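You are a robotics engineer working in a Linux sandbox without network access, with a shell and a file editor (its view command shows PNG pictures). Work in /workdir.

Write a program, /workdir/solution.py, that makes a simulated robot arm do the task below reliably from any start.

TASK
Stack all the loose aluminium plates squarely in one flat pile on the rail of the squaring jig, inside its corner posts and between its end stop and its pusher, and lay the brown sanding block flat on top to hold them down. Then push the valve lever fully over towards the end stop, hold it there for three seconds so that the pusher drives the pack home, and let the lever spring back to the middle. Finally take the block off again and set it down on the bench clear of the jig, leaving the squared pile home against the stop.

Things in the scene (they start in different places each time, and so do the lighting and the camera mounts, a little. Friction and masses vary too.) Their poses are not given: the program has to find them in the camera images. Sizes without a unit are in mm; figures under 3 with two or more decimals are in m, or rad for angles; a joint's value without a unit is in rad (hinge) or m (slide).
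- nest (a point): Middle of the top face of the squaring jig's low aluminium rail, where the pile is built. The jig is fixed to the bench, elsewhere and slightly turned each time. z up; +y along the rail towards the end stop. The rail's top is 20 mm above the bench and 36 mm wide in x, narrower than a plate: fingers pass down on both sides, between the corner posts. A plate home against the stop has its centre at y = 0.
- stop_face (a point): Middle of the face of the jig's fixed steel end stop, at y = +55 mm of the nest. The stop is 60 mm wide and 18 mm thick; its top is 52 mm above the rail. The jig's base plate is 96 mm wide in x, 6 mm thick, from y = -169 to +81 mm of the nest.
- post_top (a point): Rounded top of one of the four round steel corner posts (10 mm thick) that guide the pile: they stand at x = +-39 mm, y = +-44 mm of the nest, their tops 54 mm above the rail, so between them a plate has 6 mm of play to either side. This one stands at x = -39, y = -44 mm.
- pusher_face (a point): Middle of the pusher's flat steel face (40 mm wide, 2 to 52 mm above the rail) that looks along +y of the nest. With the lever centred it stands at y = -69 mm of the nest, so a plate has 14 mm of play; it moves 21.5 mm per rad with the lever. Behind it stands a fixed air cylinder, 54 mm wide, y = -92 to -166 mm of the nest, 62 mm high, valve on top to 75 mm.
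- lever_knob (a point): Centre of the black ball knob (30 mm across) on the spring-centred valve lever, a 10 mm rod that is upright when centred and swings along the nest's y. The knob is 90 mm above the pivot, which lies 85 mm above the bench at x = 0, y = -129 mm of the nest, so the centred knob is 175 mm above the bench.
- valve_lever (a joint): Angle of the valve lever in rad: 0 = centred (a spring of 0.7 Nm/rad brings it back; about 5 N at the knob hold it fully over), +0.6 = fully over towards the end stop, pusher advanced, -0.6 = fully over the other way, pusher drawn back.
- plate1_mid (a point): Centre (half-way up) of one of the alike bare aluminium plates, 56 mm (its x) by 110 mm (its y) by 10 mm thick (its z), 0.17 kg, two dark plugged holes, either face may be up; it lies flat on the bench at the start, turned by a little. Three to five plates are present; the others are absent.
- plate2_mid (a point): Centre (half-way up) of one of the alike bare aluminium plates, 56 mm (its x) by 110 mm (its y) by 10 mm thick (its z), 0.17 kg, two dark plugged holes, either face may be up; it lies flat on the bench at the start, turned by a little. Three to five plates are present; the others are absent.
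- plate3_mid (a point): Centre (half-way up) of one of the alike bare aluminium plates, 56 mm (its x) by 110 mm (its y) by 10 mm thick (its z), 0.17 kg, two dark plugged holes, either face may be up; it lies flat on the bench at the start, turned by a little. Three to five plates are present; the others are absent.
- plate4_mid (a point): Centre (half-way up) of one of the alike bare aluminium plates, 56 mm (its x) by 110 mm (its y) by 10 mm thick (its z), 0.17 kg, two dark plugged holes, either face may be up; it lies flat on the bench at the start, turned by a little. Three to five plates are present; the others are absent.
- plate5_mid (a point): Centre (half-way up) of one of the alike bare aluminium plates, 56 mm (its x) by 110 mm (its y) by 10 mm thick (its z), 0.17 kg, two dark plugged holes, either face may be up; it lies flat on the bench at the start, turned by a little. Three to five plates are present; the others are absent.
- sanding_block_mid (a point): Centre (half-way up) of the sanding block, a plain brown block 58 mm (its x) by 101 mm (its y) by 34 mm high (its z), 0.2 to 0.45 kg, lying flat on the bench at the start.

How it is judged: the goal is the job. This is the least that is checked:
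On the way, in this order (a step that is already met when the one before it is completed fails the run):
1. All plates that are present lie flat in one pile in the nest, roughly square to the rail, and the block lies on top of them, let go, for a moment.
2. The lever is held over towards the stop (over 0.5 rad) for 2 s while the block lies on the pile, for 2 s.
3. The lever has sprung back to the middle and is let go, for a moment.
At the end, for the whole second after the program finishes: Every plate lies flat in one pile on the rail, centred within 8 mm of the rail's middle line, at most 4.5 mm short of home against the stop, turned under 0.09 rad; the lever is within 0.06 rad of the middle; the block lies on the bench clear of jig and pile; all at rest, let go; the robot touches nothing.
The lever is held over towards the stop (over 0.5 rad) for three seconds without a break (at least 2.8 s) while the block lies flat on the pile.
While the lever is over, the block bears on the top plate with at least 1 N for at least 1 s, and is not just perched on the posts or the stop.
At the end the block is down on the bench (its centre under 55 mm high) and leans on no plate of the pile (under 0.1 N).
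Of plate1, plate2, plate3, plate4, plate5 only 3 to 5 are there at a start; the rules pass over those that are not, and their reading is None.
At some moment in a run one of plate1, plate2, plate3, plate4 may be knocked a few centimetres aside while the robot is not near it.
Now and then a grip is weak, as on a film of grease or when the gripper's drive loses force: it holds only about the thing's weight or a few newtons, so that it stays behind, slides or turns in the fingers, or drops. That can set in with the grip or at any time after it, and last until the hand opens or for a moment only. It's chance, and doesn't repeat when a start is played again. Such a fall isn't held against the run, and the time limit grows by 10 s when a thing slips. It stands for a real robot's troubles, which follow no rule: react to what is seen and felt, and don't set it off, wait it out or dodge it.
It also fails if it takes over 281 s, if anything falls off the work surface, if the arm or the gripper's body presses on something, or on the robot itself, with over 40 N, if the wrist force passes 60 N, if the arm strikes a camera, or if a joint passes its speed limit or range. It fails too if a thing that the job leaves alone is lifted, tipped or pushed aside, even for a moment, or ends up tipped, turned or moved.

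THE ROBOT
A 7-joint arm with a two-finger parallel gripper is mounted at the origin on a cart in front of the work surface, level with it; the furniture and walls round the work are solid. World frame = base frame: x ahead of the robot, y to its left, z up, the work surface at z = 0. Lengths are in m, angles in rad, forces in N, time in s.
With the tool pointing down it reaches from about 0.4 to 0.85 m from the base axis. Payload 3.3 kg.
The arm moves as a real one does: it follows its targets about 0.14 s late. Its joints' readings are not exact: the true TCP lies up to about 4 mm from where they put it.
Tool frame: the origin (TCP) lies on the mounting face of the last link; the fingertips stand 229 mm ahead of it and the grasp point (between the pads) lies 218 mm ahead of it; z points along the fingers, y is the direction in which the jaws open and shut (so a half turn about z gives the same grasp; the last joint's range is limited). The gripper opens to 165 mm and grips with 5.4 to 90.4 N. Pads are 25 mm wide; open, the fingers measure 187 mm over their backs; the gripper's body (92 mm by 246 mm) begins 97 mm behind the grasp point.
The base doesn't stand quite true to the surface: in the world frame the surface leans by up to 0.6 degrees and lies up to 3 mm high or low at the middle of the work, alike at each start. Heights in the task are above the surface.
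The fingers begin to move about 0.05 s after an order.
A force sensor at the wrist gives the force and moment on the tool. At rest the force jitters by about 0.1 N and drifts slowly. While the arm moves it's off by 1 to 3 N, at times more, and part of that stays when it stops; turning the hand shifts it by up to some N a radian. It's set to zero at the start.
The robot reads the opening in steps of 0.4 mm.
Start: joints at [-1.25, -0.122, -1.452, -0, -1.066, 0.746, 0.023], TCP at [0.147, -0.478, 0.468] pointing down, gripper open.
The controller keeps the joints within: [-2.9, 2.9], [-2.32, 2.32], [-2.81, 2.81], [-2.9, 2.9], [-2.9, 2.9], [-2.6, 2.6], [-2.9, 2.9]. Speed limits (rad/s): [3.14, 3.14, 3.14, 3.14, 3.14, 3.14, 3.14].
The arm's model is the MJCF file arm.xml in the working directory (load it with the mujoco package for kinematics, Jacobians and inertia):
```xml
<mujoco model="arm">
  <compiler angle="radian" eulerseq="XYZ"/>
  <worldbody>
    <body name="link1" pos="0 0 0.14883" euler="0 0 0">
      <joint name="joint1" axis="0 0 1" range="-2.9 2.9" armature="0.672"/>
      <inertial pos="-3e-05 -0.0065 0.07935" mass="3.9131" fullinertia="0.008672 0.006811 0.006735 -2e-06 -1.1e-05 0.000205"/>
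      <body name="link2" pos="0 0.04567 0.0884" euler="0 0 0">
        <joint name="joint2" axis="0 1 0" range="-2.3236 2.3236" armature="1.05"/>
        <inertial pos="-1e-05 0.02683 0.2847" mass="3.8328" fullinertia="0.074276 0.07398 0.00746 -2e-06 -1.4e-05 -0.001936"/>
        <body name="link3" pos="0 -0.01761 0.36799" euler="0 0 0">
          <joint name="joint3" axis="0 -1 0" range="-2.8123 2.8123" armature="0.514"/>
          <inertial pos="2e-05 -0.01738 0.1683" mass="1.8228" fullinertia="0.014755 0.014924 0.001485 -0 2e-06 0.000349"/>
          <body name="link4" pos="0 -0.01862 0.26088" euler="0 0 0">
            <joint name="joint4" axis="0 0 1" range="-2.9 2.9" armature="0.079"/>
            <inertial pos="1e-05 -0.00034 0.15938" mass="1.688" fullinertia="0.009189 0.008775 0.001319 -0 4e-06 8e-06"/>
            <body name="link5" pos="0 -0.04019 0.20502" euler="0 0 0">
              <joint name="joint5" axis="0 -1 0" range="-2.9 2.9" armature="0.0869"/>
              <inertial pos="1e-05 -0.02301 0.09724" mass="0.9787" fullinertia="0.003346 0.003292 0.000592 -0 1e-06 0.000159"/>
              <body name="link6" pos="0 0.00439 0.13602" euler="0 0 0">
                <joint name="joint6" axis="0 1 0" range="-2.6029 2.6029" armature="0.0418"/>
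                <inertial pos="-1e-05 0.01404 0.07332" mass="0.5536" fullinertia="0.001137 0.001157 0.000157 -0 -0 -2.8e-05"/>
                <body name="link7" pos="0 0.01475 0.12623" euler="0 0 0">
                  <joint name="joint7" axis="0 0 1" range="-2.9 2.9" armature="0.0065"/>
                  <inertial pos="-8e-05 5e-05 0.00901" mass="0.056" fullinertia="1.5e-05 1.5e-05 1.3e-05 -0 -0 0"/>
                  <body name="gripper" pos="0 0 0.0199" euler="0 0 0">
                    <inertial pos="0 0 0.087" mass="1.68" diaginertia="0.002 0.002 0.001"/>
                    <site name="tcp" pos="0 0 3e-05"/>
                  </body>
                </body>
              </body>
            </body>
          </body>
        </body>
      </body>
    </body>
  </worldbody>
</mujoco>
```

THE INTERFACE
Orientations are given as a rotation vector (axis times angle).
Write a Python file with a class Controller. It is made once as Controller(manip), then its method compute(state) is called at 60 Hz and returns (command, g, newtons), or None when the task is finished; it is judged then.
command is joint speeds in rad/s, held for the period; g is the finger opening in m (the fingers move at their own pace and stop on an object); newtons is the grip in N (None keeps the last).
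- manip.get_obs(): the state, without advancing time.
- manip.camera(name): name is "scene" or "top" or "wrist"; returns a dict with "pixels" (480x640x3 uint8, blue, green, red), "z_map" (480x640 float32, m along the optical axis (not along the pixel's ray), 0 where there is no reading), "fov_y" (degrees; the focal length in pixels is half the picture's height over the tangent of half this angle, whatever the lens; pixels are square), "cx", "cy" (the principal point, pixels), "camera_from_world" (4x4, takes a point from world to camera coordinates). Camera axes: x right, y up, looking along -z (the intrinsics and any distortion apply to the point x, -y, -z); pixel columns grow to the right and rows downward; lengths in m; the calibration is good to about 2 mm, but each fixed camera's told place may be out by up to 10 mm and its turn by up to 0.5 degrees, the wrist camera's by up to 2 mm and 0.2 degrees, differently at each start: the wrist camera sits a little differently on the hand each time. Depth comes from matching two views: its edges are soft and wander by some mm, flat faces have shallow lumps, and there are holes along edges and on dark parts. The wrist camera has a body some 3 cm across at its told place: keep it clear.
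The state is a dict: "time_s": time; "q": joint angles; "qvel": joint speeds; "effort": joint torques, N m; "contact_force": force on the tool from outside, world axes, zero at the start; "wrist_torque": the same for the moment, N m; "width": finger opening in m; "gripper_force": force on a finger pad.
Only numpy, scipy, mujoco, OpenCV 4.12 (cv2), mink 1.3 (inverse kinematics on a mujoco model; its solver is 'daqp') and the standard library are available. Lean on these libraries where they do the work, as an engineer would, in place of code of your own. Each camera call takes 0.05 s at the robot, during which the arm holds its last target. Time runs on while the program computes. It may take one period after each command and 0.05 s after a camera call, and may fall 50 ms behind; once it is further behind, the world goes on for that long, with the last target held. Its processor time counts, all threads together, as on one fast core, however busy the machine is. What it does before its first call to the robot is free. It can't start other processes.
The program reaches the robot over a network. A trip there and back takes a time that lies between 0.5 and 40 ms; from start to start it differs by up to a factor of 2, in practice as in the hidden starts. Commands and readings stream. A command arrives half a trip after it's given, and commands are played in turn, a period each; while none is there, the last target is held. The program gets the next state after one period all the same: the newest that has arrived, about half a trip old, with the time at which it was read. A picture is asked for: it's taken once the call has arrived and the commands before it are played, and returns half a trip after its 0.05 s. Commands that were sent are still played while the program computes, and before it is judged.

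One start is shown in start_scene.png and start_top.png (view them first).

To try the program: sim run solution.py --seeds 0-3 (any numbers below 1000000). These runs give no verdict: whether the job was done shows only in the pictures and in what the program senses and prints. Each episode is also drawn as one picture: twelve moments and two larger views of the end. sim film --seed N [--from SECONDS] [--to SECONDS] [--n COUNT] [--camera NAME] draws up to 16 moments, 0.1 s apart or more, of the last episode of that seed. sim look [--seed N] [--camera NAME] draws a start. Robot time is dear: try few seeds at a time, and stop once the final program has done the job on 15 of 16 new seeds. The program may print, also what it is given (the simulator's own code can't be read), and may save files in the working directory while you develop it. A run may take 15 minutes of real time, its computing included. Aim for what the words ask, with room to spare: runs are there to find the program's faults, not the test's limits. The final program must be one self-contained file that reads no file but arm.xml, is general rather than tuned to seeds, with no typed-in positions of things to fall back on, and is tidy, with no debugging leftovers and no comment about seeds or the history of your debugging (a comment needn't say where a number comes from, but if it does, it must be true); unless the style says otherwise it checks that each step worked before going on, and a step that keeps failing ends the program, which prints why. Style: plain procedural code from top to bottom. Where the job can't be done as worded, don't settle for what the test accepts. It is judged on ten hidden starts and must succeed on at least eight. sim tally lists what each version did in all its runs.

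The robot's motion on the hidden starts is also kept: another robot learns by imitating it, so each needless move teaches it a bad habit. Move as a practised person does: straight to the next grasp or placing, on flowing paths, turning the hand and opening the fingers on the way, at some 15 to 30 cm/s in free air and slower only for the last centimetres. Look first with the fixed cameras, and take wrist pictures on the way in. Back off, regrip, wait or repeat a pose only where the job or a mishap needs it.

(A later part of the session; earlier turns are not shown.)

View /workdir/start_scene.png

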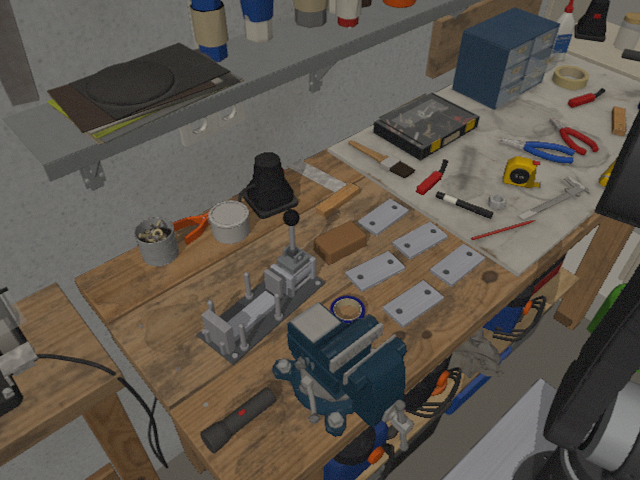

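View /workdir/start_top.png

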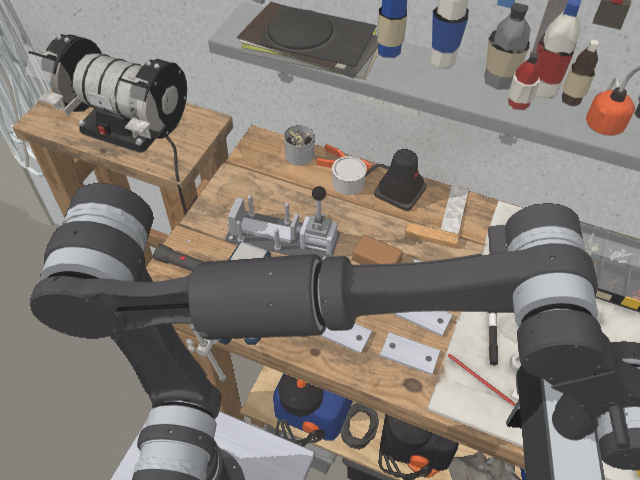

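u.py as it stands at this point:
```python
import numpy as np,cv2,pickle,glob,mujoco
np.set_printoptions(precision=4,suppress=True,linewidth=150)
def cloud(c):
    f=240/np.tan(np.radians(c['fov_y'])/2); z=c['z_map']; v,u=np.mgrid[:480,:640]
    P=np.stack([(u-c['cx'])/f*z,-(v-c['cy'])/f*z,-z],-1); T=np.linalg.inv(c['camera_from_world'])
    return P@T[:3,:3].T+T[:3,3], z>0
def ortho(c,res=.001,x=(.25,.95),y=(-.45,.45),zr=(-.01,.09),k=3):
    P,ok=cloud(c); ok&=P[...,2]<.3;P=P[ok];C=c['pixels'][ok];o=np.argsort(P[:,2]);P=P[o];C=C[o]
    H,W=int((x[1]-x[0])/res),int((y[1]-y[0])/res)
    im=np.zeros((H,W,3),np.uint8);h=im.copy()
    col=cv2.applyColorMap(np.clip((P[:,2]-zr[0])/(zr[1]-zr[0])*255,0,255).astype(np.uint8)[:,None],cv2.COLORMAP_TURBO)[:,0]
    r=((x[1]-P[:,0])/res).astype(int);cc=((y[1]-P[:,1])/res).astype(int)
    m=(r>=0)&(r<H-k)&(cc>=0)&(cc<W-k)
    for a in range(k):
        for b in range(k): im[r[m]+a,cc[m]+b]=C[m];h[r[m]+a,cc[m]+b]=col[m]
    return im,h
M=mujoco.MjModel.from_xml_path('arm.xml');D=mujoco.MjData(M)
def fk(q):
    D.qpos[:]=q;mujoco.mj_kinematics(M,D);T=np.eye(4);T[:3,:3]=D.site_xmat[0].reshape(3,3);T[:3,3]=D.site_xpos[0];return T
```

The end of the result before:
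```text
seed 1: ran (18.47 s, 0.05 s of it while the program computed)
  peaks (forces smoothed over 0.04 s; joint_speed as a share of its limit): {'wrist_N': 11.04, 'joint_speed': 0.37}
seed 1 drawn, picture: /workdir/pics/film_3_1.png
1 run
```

```bash
cd /workdir; python -c "
from u import *
log,pics=pickle.load(open('d/run2.pkl','rb'))
W=[p for p in pics if p[0]=='wrist']
I=[p[1]['pixels'] for p in W];I+=[I[0]*0]*(9-len(I))
cv2.imwrite('pics/m.png',np.vstack([np.hstack(I[i:i+3]) for i in (0,3,6)]))
I=[p[1]['pixels'] for p in pics if p[0]!='wrist'][2:]
cv2.imwrite('pics/w.png',np.vstack([np.hstack(I[0::2]),np.hstack(I[1::2])]))
for n,c,st,k in W: print(k,st['time_s'],log[min(k,len(log)-1)][0]['time_s'],(np.linalg.inv(fk(st['q']))@np.linalg.inv(c['camera_from_world']))[:3,3])
for i in range(0,len(log),6):
  st,q,p=log[i];T=fk(st['q']);t=T[:3,3]+.229*T[:3,2]
  print(i,round(st['time_s'],2),(p[:3]*1e3).round(1),((t-p[:3])*1e3).round(1),st['contact_force'].round(1),st['wrist_torque'].round(2),round(st['width'],4),round(st['gripper_force'],1))
print(log[-1][1])
"
```

View /workdir/pics/m.png

View /workdir/pics/w.png

View /workdir/pics/film_3_1.png

```text
131 2.2917 2.2917 [-0.0721 -0.0052  0.0199]
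162 2.875 2.875 [-0.0728 -0.0051  0.0199]
222 3.9333 3.9333 [-0.0708 -0.0046  0.0196]
628 10.8667 10.8667 [-0.0708 -0.0046  0.0196]
714 12.3667 12.3667 [-0.0708 -0.0046  0.0196]
762 13.225 13.225 [-0.0708 -0.0046  0.0196]
840 14.5833 14.5833 [-0.0728 -0.0047  0.0195]
888 15.45 15.45 [-0.0708 -0.0046  0.0196]
968 16.95 16.9333 [-0.0708 -0.0046  0.0196]
0 0.0 [ 146.8 -475.5  236.1] [-0. -0.  0.] [0. 0. 0.] [ 0.   -0.01  0.  ] 0.1652 0.0
6 0.21 [ 147.8 -474.9  235.9] [-0.7 -0.9  0.3] [ 0.2 -0.  -0.5] [-0.01 -0.01  0.  ] 0.161 0.0
12 0.31 [ 154.  -471.4  234.3] [-6.5 -4.6  2.6] [-0.6  0.7  0.3] [ 0.03  0.06 -0.01] 0.1387 0.0
18 0.41 [ 166.9 -463.9  231.1] [-16.  -10.7   5.6] [-1.1 -0.3  1. ] [-0.03  0.12 -0.02] 0.1126 0.0
24 0.51 [ 182.7 -454.7  227.1] [-22.  -15.    7.5] [-0.8  1.1  1.4] [-0.01  0.09 -0.02] 0.0862 0.0
30 0.61 [ 198.7 -445.5  223.1] [-23.8 -16.6   8.1] [ 0.2  1.4 -0.4] [ 0.02  0.03 -0.02] 0.0764 0.0
36 0.71 [ 214.6 -436.3  219.1] [-24.1 -16.9   8.2] [ 0.8  1.2 -1.7] [ 0.03  0.01 -0.01] 0.0752 0.0
42 0.81 [ 230.6 -427.   215.1] [-24.  -16.9   8.3] [1.  1.1 0.3] [ 0.03  0.   -0.02] 0.0748 0.0
48 0.91 [ 246.5 -417.8  211.1] [-24.  -16.7   8.2] [ 0.7  2.9 -1. ] [ 0.03  0.01 -0.04] 0.0748 0.0
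54 1.01 [ 262.5 -408.5  207.1] [-24.1 -16.1   8.1] [0.5 1.5 0.7] [ 0.02  0.   -0.03] 0.0748 0.0
60 1.11 [ 278.4 -399.3  203.1] [-24.3 -15.7   8.1] [ 0.   3.1 -0.9] [ 0.03  0.01 -0.05] 0.0748 0.0
66 1.21 [ 294.4 -390.1  199.1] [-24.2 -15.8   9. ] [ 1.2  3.5 -1.2] [ 0.03  0.01 -0.05] 0.0748 0.0
72 1.31 [ 310.4 -380.8  195. ] [-24.1 -15.8   9.5] [0.2 4.  1.6] [ 0.03  0.02 -0.07] 0.0748 0.0
78 1.41 [ 326.3 -371.6  191. ] [-24.  -15.8   9.7] [ 1.7  4.3 -0.3] [ 0.03  0.01 -0.07] 0.0748 0.0
84 1.51 [ 342.3 -362.4  187. ] [-23.9 -15.8   9.7] [0.3 4.5 0.2] [ 0.03  0.01 -0.07] 0.0748 0.0
90 1.61 [ 358.2 -353.1  183. ] [-23.9 -15.8   9.7] [-0.9  7.  -1.3] [ 0.03  0.01 -0.08] 0.0748 0.0
96 1.71 [ 374.2 -343.9  179. ] [-24.2 -15.4   8.9] [-1.   4.2 -0.7] [ 0.02  0.01 -0.06] 0.0748 0.0
102 1.81 [ 390.2 -334.6  175. ] [-25.  -14.6   7.6] [-1.3  6.4  0.9] [ 0.04  0.03 -0.08] 0.0748 0.0
108 1.91 [ 406.1 -325.4  171. ] [-25.2 -14.4   7.2] [-0.2  5.9  1. ] [ 0.03  0.02 -0.08] 0.0748 0.0
114 2.01 [ 422.1 -316.2  167. ] [-25.2 -14.5   7.2] [-1.2  5.  -0.6] [ 0.03  0.01 -0.08] 0.0748 0.0
120 2.11 [ 437.7 -306.2  163. ] [-24.8 -15.2   7.2] [-2.4  5.8 -0.3] [ 0.01  0.02 -0.07] 0.0748 0.0
126 2.21 [ 451.6 -292.3  159.2] [-22.8 -19.5   7.1] [-0.9  6.6 -0.8] [-0.01  0.   -0.07] 0.0748 0.0
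132 2.38 [ 463.2 -273.4  155.6] [ -9.5 -17.2   4.5] [-1.9  5.6  0.2] [ 0.03 -0.03 -0.05] 0.0748 0.0
138 2.48 [ 473.4 -252.2  152. ] [-11.9 -27.3   7. ] [-2.3  4.8 -0.8] [ 0.01  0.   -0.05] 0.0748 0.0
144 2.58 [ 481.7 -230.   148.3] [-12.8 -35.7   8.8] [-3.3  4.  -0.1] [-0.2   0.11 -0.07] 0.0748 0.0
150 2.67 [ 488.2 -207.1  144.5] [ -8.5 -36.9   8.3] [-1.8  4.6  1.1] [-0.   -0.01 -0.06] 0.0748 0.0
156 2.77 [ 494.  -183.9  140.6] [ -6.2 -38.    8.3] [-2.9  4.9  1.2] [ 0.02 -0.   -0.06] 0.0748 0.0
162 2.88 [ 499.8 -160.7  136.8] [ -6.5 -37.9   8.4] [-2.6  5.8 -0.4] [ 0.02 -0.   -0.06] 0.0748 0.0
168 3.03 [ 505.3 -138.9  133.1] [ -4.3 -28.4   7.1] [-2.   4.8 -0.1] [ 0.02  0.01 -0.06] 0.0748 0.0
174 3.13 [ 508.8 -124.6  130.8] [ -4.5 -27.5   6.6] [-4.3  2.6  0.9] [-0.21  0.09 -0.07] 0.0748 0.0
180 3.23 [ 509.9 -120.2  130. ] [ -0.9 -12.4   4.4] [-1.1  9.2 -1.4] [ 0.4  -0.08 -0.06] 0.0748 0.0
186 3.33 [ 510. -120.  130.] [ 1.4 -3.9  2.9] [-2.9  6.2 -0.9] [ 0.12 -0.   -0.06] 0.0748 0.0
192 3.43 [ 510. -120.  130.] [ 2.3 -1.4  2.6] [-2.5  5.4  0.1] [ 0.05  0.01 -0.07] 0.0748 0.0
198 3.53 [ 510. -120.  130.] [ 2.5 -1.3  2.7] [-2.8  5.2 -0.1] [ 0.02  0.01 -0.06] 0.0748 0.0
204 3.63 [ 510. -120.  130.] [ 2.5 -1.4  2.7] [-2.3  5.3 -0.2] [ 0.02  0.02 -0.06] 0.0748 0.0
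210 3.73 [ 510. -120.  130.] [ 2.6 -1.4  2.7] [-2.6  5.2 -0.2] [ 0.03  0.03 -0.06] 0.0748 0.0
216 3.83 [ 510. -120.  130.] [ 2.6 -1.4  2.7] [-2.5  5.3 -0.3] [ 0.02  0.03 -0.06] 0.0748 0.0
222 3.93 [ 510. -120.  130.] [ 2.6 -1.4  2.7] [-2.6  5.4 -0.2] [ 0.03  0.02 -0.07] 0.0748 0.0
228 4.2 [ 510.  -120.   128.5] [ 2.6 -1.4  4.2] [-2.6  5.3 -0.2] [ 0.03  0.03 -0.07] 0.0748 0.0
234 4.3 [ 510. -120.  119.] [ 2.8 -1.4 13. ] [-2.5  5.4  0.5] [ 0.02  0.03 -0.08] 0.0748 0.0
240 4.4 [ 510.  -120.    99.2] [ 3.5 -1.6 28.1] [-3.   5.4  2.7] [ 0.03  0.04 -0.06] 0.0748 0.0
246 4.5 [ 510. -120.   75.] [ 4.  -1.8 38. ] [-2.4  5.7  2.3] [ 0.01  0.02 -0.06] 0.0748 0.0
252 4.6 [ 510.  -120.    50.8] [ 3.4 -1.6 40. ] [-1.6  4.5  1.3] [ 0.03  0.05 -0.07] 0.0748 0.0
258 4.7 [ 510. -120.   31.] [ 3.1 -1.5 35.7] [-1.6  3.8 -1.3] [ 0.02  0.03 -0.07] 0.0748 0.0
264 4.8 [ 510.  -120.    21.5] [ 2.6 -1.4 23. ] [-2.6  5.  -0.8] [ 0.02  0.03 -0.06] 0.0748 0.0
270 4.9 [ 510. -120.   20.] [ 2.  -1.3  9.8] [-2.9  5.3 -1.7] [ 0.02  0.04 -0.07] 0.0748 0.0
276 5.0 [ 510. -120.   20.] [ 2.5 -1.4  4.2] [-3.   4.6 -0.5] [ 0.01  0.03 -0.06] 0.0748 0.0
282 5.1 [ 510. -120.   20.] [ 3.4 -1.6  3.4] [-2.5  5.4 -0.2] [ 0.01  0.01 -0.07] 0.0748 0.0
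288 5.2 [ 510. -120.   20.] [ 3.7 -1.7  3.3] [-2.5  5.3  0.1] [ 0.03  0.02 -0.06] 0.0748 0.0
294 5.3 [ 510.  -120.    19.8] [ 3.6 -1.6  3.3] [-2.6  5.2  0.2] [ 0.02  0.03 -0.07] 0.0748 0.0
300 5.4 [ 510.  -120.    19.4] [ 3.5 -1.6  3.6] [-2.7  5.   0.2] [ 0.01  0.03 -0.06] 0.0748 0.0
306 5.5 [ 510.  -120.    18.6] [ 3.3 -1.6  3.8] [-2.7  4.9  0.3] [ 0.02  0.02 -0.06] 0.0748 0.0
312 5.6 [ 510.  -120.    17.8] [ 3.3 -1.6  3.9] [-2.9  5.4  0. ] [ 0.02  0.03 -0.07] 0.0748 0.0
318 5.7 [ 510. -120.   17.] [ 3.2 -1.6  3.9] [-2.9  5.  -0.1] [ 0.02  0.03 -0.07] 0.0748 0.0
324 5.8 [ 510.  -120.    16.2] [ 3.2 -1.6  3.9] [-2.6  5.   0.1] [ 0.02  0.02 -0.06] 0.0748 0.0
330 5.9 [ 510.  -120.    15.4] [ 3.1 -1.6  3.8] [-2.9  5.2  0. ] [ 0.02  0.03 -0.07] 0.0748 0.0
336 6.0 [ 510.  -120.    14.6] [ 3.2 -1.6  3.8] [-3.3  4.8  0.2] [ 0.02  0.03 -0.08] 0.0748 0.0
342 6.1 [ 510.  -120.    13.8] [ 3.2 -1.6  3.8] [-2.8  5.2  0.1] [ 0.02  0.02 -0.07] 0.0748 0.0
348 6.2 [ 510. -120.   13.] [ 3.2 -1.6  3.8] [-3.   5.4  0.1] [ 0.02  0.03 -0.07] 0.0748 0.0
354 6.3 [ 510.  -120.    12.2] [ 3.2 -1.5  3.8] [-2.8  5.1 -0.3] [ 0.02  0.03 -0.07] 0.0748 0.0
360 6.4 [ 510.  -120.    11.4] [ 3.2 -1.6  3.8] [-3.   5.3  0.1] [ 0.02  0.03 -0.07] 0.0748 0.0
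366 6.5 [ 510.  -120.    10.6] [ 3.2 -1.6  3.8] [-2.6  4.9 -0.2] [ 0.01  0.03 -0.07] 0.0748 0.0
372 6.6 [ 510.  -120.     9.8] [ 3.2 -1.5  3.8] [-2.4  5.3 -0.2] [ 0.02  0.03 -0.06] 0.0748 0.0
378 6.7 [ 510. -120.    9.] [ 3.2 -1.5  3.8] [-2.9  4.8  0.2] [ 0.02  0.02 -0.06] 0.0748 0.0
384 6.8 [ 510.  -120.     8.2] [ 3.2 -1.5  3.8] [-2.7  5.3 -0.4] [ 0.02  0.03 -0.06] 0.0748 0.0
390 6.9 [ 510.  -120.     7.4] [ 3.2 -1.5  3.8] [-2.6  5.2 -0.2] [ 0.02  0.03 -0.06] 0.0748 0.0
396 7.0 [ 510.  -120.     6.6] [ 3.2 -1.5  3.8] [-2.4  5.2  0.1] [ 0.03  0.02 -0.06] 0.0748 0.0
402 7.1 [ 510.  -120.     5.8] [ 3.2 -1.5  3.8] [-2.6  5.   0. ] [ 0.02  0.03 -0.06] 0.0748 0.0
408 7.2 [ 510. -120.    5.] [ 3.2 -1.5  3.8] [-2.9  5.  -0.1] [ 0.02  0.02 -0.06] 0.0748 0.0
414 7.3 [ 510.  -120.     4.2] [ 3.2 -1.5  3.8] [-2.8  4.7 -0.3] [ 0.01  0.03 -0.07] 0.0748 0.0
420 7.4 [ 510.  -120.     3.4] [ 3.2 -1.5  3.8] [-2.6  4.8  0.1] [ 0.03  0.02 -0.06] 0.0748 0.0
426 7.5 [ 510.  -120.     2.6] [ 3.2 -1.5  3.8] [-2.9  5.1  0.3] [ 0.02  0.03 -0.07] 0.0748 0.0
432 7.6 [ 510.  -120.     1.8] [ 3.2 -1.5  3.8] [-2.7  5.2 -0. ] [ 0.02  0.03 -0.07] 0.0748 0.0
438 7.7 [ 510. -120.    1.] [ 3.2 -1.5  3.8] [-2.5  4.9  0.1] [ 0.02  0.03 -0.07] 0.0748 0.0
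444 7.8 [ 510.  -120.     0.2] [ 3.3 -1.5  3.8] [-2.7  5.   0.6] [ 0.02  0.02 -0.07] 0.0748 0.0
450 7.9 [ 510.  -120.    -0.6] [ 3.3 -1.5  3.8] [-2.6  5.   0.1] [ 0.02  0.03 -0.06] 0.0748 0.0
456 8.0 [ 510.  -120.    -1.4] [ 3.3 -1.5  3.8] [-2.5  5.1  0.4] [ 0.02  0.03 -0.06] 0.0748 0.0
462 8.1 [ 510.  -120.    -2.2] [ 3.3 -1.5  3.8] [-2.7  5.   0.3] [ 0.02  0.02 -0.05] 0.0748 0.0
468 8.2 [ 510. -120.   -3.] [ 3.3 -1.5  3.8] [-2.4  5.5 -0.1] [ 0.02  0.03 -0.06] 0.0748 0.0
474 8.3 [ 510.  -120.    -3.8] [ 3.3 -1.5  3.8] [-2.8  5.2  0.4] [ 0.02  0.03 -0.07] 0.0748 0.0
480 8.4 [ 510.  -120.    -4.6] [ 3.3 -1.5  3.8] [-2.5  5.   0.2] [ 0.02  0.03 -0.07] 0.0748 0.0
486 8.5 [ 510.  -120.    -5.4] [ 3.3 -1.5  3.9] [-2.6  5.2  3.5] [ 0.06  0.24 -0.07] 0.0748 1.9
492 8.6 [ 510.  -120.    -6.2] [ 3.3 -1.5  4.7] [-3.9  5.4  7.3] [ 0.07  0.61 -0.07] 0.0748 3.7
498 8.7 [ 510.  -120.    -6.2] [ 3.3 -1.5  4.6] [-4.5  5.4 10.6] [ 0.1   0.89 -0.07] 0.0748 5.2
504 8.8 [ 510.  -120.    -6.2] [ 3.3 -1.6  4.6] [-4.6  5.5 10.8] [ 0.13  0.95 -0.06] 0.0748 5.4
510 8.9 [ 510.  -120.    -6.2] [ 3.3 -1.6  4.6] [-4.5  5.6 11.2] [ 0.13  0.95 -0.07] 0.0748 5.5
516 9.0 [ 510.  -120.    -6.2] [ 3.3 -1.6  4.6] [-4.5  5.5 11.1] [ 0.13  0.95 -0.07] 0.0748 5.5
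522 9.1 [ 510.  -120.    -6.2] [ 3.3 -1.6  4.6] [-4.7  5.6 11. ] [ 0.13  0.95 -0.08] 0.0748 5.5
528 9.2 [ 510.  -120.    -6.2] [ 3.3 -1.6  4.6] [-4.6  5.6 10.9] [ 0.13  0.95 -0.07] 0.0748 5.5
534 9.3 [ 510.  -120.    -5.3] [ 3.3 -1.6  3.7] [-4.5  5.5 11.1] [ 0.13  0.95 -0.07] 0.0748 5.5
540 9.4 [ 510.  -120.     2.4] [ 3.3 -1.6 -4. ] [-4.5  5.5 11. ] [ 0.13  0.96 -0.07] 0.0748 5.5
546 9.5 [ 510.  -120.    20.8] [  3.1  -1.5 -21.5] [-2.2  5.1 -2.7] [ 0.01 -0.02 -0.06] 0.0748 0.0
552 9.6 [ 510.  -120.    44.7] [  0.1  -1.  -34.1] [-4.4  6.1 -1.6] [ 0.04  0.16 -0.06] 0.0748 0.0
558 9.7 [ 510.  -120.    69.1] [  1.5  -1.4 -36.5] [-1.9  4.6  0.1] [ 0.02  0.01 -0.07] 0.0748 0.0
564 9.8 [ 510.5 -120.    93. ] [  2.6  -1.8 -34.9] [-2.3  4.2  2.1] [ 0.01  0.02 -0.07] 0.0748 0.0
570 9.9 [ 516.5 -119.8  110.8] [ -2.7  -2.  -28. ] [-3.3  4.7  0.2] [ 0.03  0.07 -0.07] 0.0748 0.0
576 10.0 [ 533.1 -119.3  116.9] [-15.7  -2.7 -12.7] [-3.1  5.8  0.5] [ 0.03  0.15 -0.06] 0.0748 0.0
582 10.1 [ 556.4 -118.7  115.6] [-28.   -4.2   2.2] [-3.1  5.2  1.9] [ 0.03  0.19 -0.07] 0.0748 0.0
588 10.2 [ 580.6 -118.   113.3] [-33.4  -4.7   7.8] [-3.3  5.5  2.1] [ 0.03  0.08 -0.07] 0.0748 0.0
594 10.3 [ 601.5 -117.4  111.3] [-31.5  -4.7   8.6] [-0.7  3.7  0.3] [ 0.03  0.03 -0.07] 0.0748 0.0
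600 10.4 [ 612.7 -117.1  110.2] [-20.2  -4.4   7.5] [-1.8  4.8 -0.6] [ 0.01  0.   -0.06] 0.0748 0.0
606 10.5 [ 615. -117.  110.] [-5.1 -3.3  5.9] [-0.5  4.6 -0.6] [ 0.   -0.13 -0.06] 0.0748 0.0
612 10.6 [ 615. -117.  110.] [ 1.2 -1.3  4.7] [-1.2  5.8 -0.4] [ 0.12 -0.06 -0.05] 0.0748 0.0
618 10.7 [ 615. -117.  110.] [ 2.  -1.2  4. ] [-2.7  4.7  0. ] [ 0.03 -0.   -0.06] 0.0748 0.0
624 10.8 [ 615. -117.  110.] [ 0.9 -1.   3.7] [-3.9  5.1 -0.1] [ 0.03  0.11 -0.06] 0.0748 0.0
630 10.97 [ 615.  -117.   109.9] [ 1.3 -1.1  3.4] [-2.9  5.   0.1] [ 0.02  0.03 -0.05] 0.0748 0.0
636 11.07 [ 615.  -117.   106.6] [ 1.8 -1.1  6.5] [-3.   5.1  0.1] [ 0.02  0.03 -0.06] 0.0748 0.0
642 11.17 [ 615.  -117.    93.7] [ 3.4 -1.4 18.8] [-3.1  4.7  1.2] [ 0.02  0.04 -0.06] 0.0748 0.0
648 11.27 [ 615. -117.   72.] [ 5.4 -1.8 33.4] [-2.3  4.8  2.1] [ 0.02 -0.   -0.06] 0.0748 0.0
654 11.37 [ 615.  -117.    49.2] [ 4.7 -1.6 38. ] [-2.3  5.5  2. ] [ 0.01  0.03 -0.05] 0.0748 0.0
660 11.47 [ 615.  -117.    32.5] [ 3.4 -1.4 31.5] [-2.1  4.6 -1.5] [ 0.02  0.03 -0.06] 0.0748 0.0
666 11.57 [ 615.  -117.    23.9] [ 2.2 -1.2 19.8] [-3.3  4.5 -1.8] [ 0.02  0.04 -0.06] 0.0748 0.0
672 11.67 [ 615.  -117.    18.8] [ 2.  -1.1 12.3] [-3.8  4.  -1.5] [ 0.02  0.03 -0.06] 0.0748 0.0
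678 11.77 [ 615.  -117.    13.8] [ 2.8 -1.2 10.7] [-2.8  5.  -0.1] [ 0.02  0.02 -0.06] 0.0748 0.0
684 11.87 [ 615.  -117.     9.1] [ 3.4 -1.3 10.5] [-3.3  4.8  0.4] [ 0.01  0.02 -0.05] 0.0748 0.0
690 11.97 [ 615. -117.    6.] [ 3.5 -1.3  8.8] [-2.4  4.2 -0. ] [ 0.02  0.02 -0.05] 0.0748 0.0
696 12.07 [ 615.  -117.     5.1] [ 3.2 -1.3  5.8] [-2.7  4.9 -0.5] [ 0.02  0.03 -0.06] 0.0748 0.0
702 12.17 [ 615. -117.    5.] [ 3.1 -1.3  3.7] [-3.   5.  -0.6] [ 0.02  0.03 -0.05] 0.0748 0.0
708 12.27 [ 615. -117.    5.] [ 3.2 -1.3  3.2] [-2.9  5.  -0.2] [ 0.02  0.03 -0.07] 0.0748 0.0
714 12.37 [ 615. -117.    5.] [ 3.3 -1.3  3.1] [-3.   4.9 -0. ] [ 0.02  0.02 -0.06] 0.0748 0.0
720 12.53 [ 615. -117.    5.] [ 3.3 -1.3  3. ] [-3.1  4.9  0.3] [ 0.01  0.03 -0.06] 0.0707 0.0
726 12.62 [ 615. -117.    5.] [ 3.2 -1.3  3. ] [-3.   5.   0.3] [ 0.02  0.03 -0.07] 0.0488 0.0
732 12.72 [ 615. -117.    5.] [ 3.2 -1.3  2.9] [-3.1  5.   0.2] [ 0.02  0.03 -0.06] 0.0412 0.0
738 12.82 [ 615. -117.    5.] [ 3.2 -1.3  2.9] [-3.2  5.2  0.3] [ 0.02  0.03 -0.06] 0.0401 0.0
744 12.93 [ 615. -117.    5.] [ 3.2 -1.3  2.9] [-3.   4.9  0.3] [ 0.02  0.03 -0.06] 0.0401 0.0
750 13.03 [ 615. -117.    5.] [ 3.2 -1.3  2.9] [-3.2  5.1  0.3] [ 0.02  0.03 -0.06] 0.0401 0.0
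756 13.12 [ 615. -117.    5.] [ 3.2 -1.3  2.9] [-3.   5.1  0.3] [ 0.01  0.03 -0.06] 0.0401 0.0
762 13.22 [ 615. -117.    5.] [ 3.2 -1.3  2.9] [-3.1  5.   0.1] [ 0.02  0.02 -0.07] 0.0401 0.0
768 13.38 [ 615.  -117.     6.5] [ 3.2 -1.3  1.4] [-3.1  5.2  0.3] [ 0.01  0.03 -0.07] 0.0401 0.0
774 13.48 [ 615.  -117.    15.6] [ 3.2 -1.3 -7.7] [-3.1  4.9  0.2] [ 0.02  0.03 -0.06] 0.0401 0.0
780 13.58 [ 614.7 -116.7   34.4] [  1.8  -1.3 -24.3] [-3.6  4.6 -2.6] [ 0.01 -0.01 -0.06] 0.0401 0.0
786 13.68 [ 610.9 -112.8   54.8] [  4.2  -5.  -30.8] [-2.2  4.  -2.1] [ 0.02  0.02 -0.06] 0.0401 0.0
792 13.78 [ 600.3 -102.    69.9] [ 15.8 -16.  -24.8] [-2.8  4.   0.8] [ 0.01 -0.02 -0.07] 0.0401 0.0
798 13.88 [585.5 -86.9  81.8] [ 25.  -24.9 -16.6] [-1.3  5.1  1.3] [ 0.2  -0.04 -0.06] 0.0401 0.0
804 13.98 [570.1 -71.1  93.1] [ 29.9 -27.6 -12.3] [-2.5  4.8  1.3] [-0.03 -0.01 -0.06] 0.0401 0.0
810 14.08 [554.7 -55.4 104.5] [ 29.4 -27.7 -11.5] [-1.3  4.5  0.1] [ 0.01 -0.01 -0.06] 0.0401 0.0
816 14.18 [539.4 -39.6 115.7] [ 28.5 -27.4 -11.3] [-0.7  4.2  1.4] [ 0.02  0.03 -0.05] 0.0401 0.0
822 14.28 [526.9 -22.2 124.9] [ 25.8 -28.7  -9.1] [-3.7  4.6  0.8] [ 0.02  0.05 -0.07] 0.0401 0.0
828 14.38 [521.   -1.1 129.3] [ 18.1 -33.1  -3.2] [-4.1  4.2  1.7] [-0.02  0.12 -0.06] 0.0401 0.0
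834 14.48 [520.   22.8 130. ] [ 10.2 -37.5   3. ] [-4.8  5.3 -0.2] [-0.03  0.13 -0.07] 0.0401 0.0
840 14.58 [520.   47.2 130. ] [  6.7 -39.5   5.7] [-4.   5.7 -0. ] [-0.01  0.09 -0.06] 0.0401 0.0
846 14.75 [520.   70.1 130. ] [  4.6 -29.    5.9] [-3.   4.6 -0.5] [ 0.01  0.08 -0.06] 0.0401 0.0
852 14.85 [520.   85.1 130. ] [  2.9 -28.9   4.7] [-2.7  2.2  1.2] [-0.27  0.   -0.06] 0.0401 0.0
858 14.95 [520.   89.8 130. ] [  1.7 -13.1   4.1] [-4.   7.5 -0.7] [ 0.33  0.07 -0.05] 0.0401 0.0
864 15.05 [520.  90. 130.] [ 2.1 -3.8  3.9] [-3.1  6.3  0. ] [ 0.12  0.02 -0.05] 0.0401 0.0
870 15.15 [520.  90. 130.] [ 2.3 -0.9  3.4] [-3.2  4.8 -0.1] [ 0.04  0.03 -0.05] 0.0401 0.0
876 15.25 [520.  90. 130.] [ 2.5 -0.6  3.1] [-3.   4.9 -0.3] [ 0.02  0.03 -0.06] 0.0401 0.0
882 15.35 [520.  90. 130.] [ 2.7 -0.7  2.8] [-2.8  4.7 -0.1] [ 0.01  0.03 -0.06] 0.0401 0.0
888 15.45 [520.  90. 130.] [ 2.8 -0.7  2.7] [-2.9  4.6 -0.1] [ 0.01  0.02 -0.06] 0.0401 0.0
894 15.72 [520.2  91.5 130. ] [ 2.6 -1.9  2.6] [-2.9  4.7 -0.3] [ 0.    0.03 -0.07] 0.0401 0.0
900 15.82 [521.8 100.8 130. ] [  1.3 -10.7   2.7] [-3.4  4.6 -0.7] [-0.    0.06 -0.06] 0.0401 0.0
906 15.92 [525.2 120.1 130. ] [ -0.6 -27.5   2.8] [-2.8  2.1 -0.3] [-0.24  0.05 -0.07] 0.0401 0.0
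912 16.02 [532.4 141.7 129.3] [ -5.3 -32.7   3.5] [-3.6  4.3 -0.1] [-0.03  0.08 -0.07] 0.0401 0.0
918 16.12 [546.9 158.5 127.1] [-14.5 -29.1   5.4] [-4.6  3.6 -0.9] [-0.01  0.1  -0.06] 0.0401 0.0
924 16.22 [566.6 171.4 123.9] [-23.9 -20.3   7.4] [-5.8  6.9 -0.5] [ 0.22  0.17 -0.06] 0.0401 0.0
930 16.32 [582.5 180.7 121.2] [-23.1 -14.5   7.5] [-2.3  6.1  0.5] [ 0.06  0.04 -0.06] 0.0401 0.0
936 16.42 [589.2 184.5 120.1] [-11.5  -6.5   5.5] [-3.2  5.5 -0.5] [ 0.06  0.01 -0.06] 0.0401 0.0
942 16.52 [590. 185. 120.] [-0.9 -0.1  3.4] [-2.3  5.8 -0.4] [ 0.09 -0.09 -0.07] 0.0401 0.0
948 16.62 [590. 185. 120.] [1.9 1.4 2.6] [-2.4  5.3 -0.1] [ 0.03 -0.01 -0.06] 0.0401 0.0
954 16.72 [590. 185. 120.] [1.9 1.4 2.8] [-2.9  5.1  0.1] [ 0.02 -0.01 -0.07] 0.0401 0.0
960 16.82 [590. 185. 120.] [1.2 1.1 3. ] [-2.9  5.1 -0.2] [ 0.02 -0.01 -0.06] 0.0401 0.0
966 16.92 [590. 185. 120.] [1.4 0.8 3.1] [-2.9  4.8  0. ] [ 0.01  0.04 -0.06] 0.0401 0.0
[ 0.3226  0.184  -1.3815  0.     -0.9021  0.6739 -1.3877]
```

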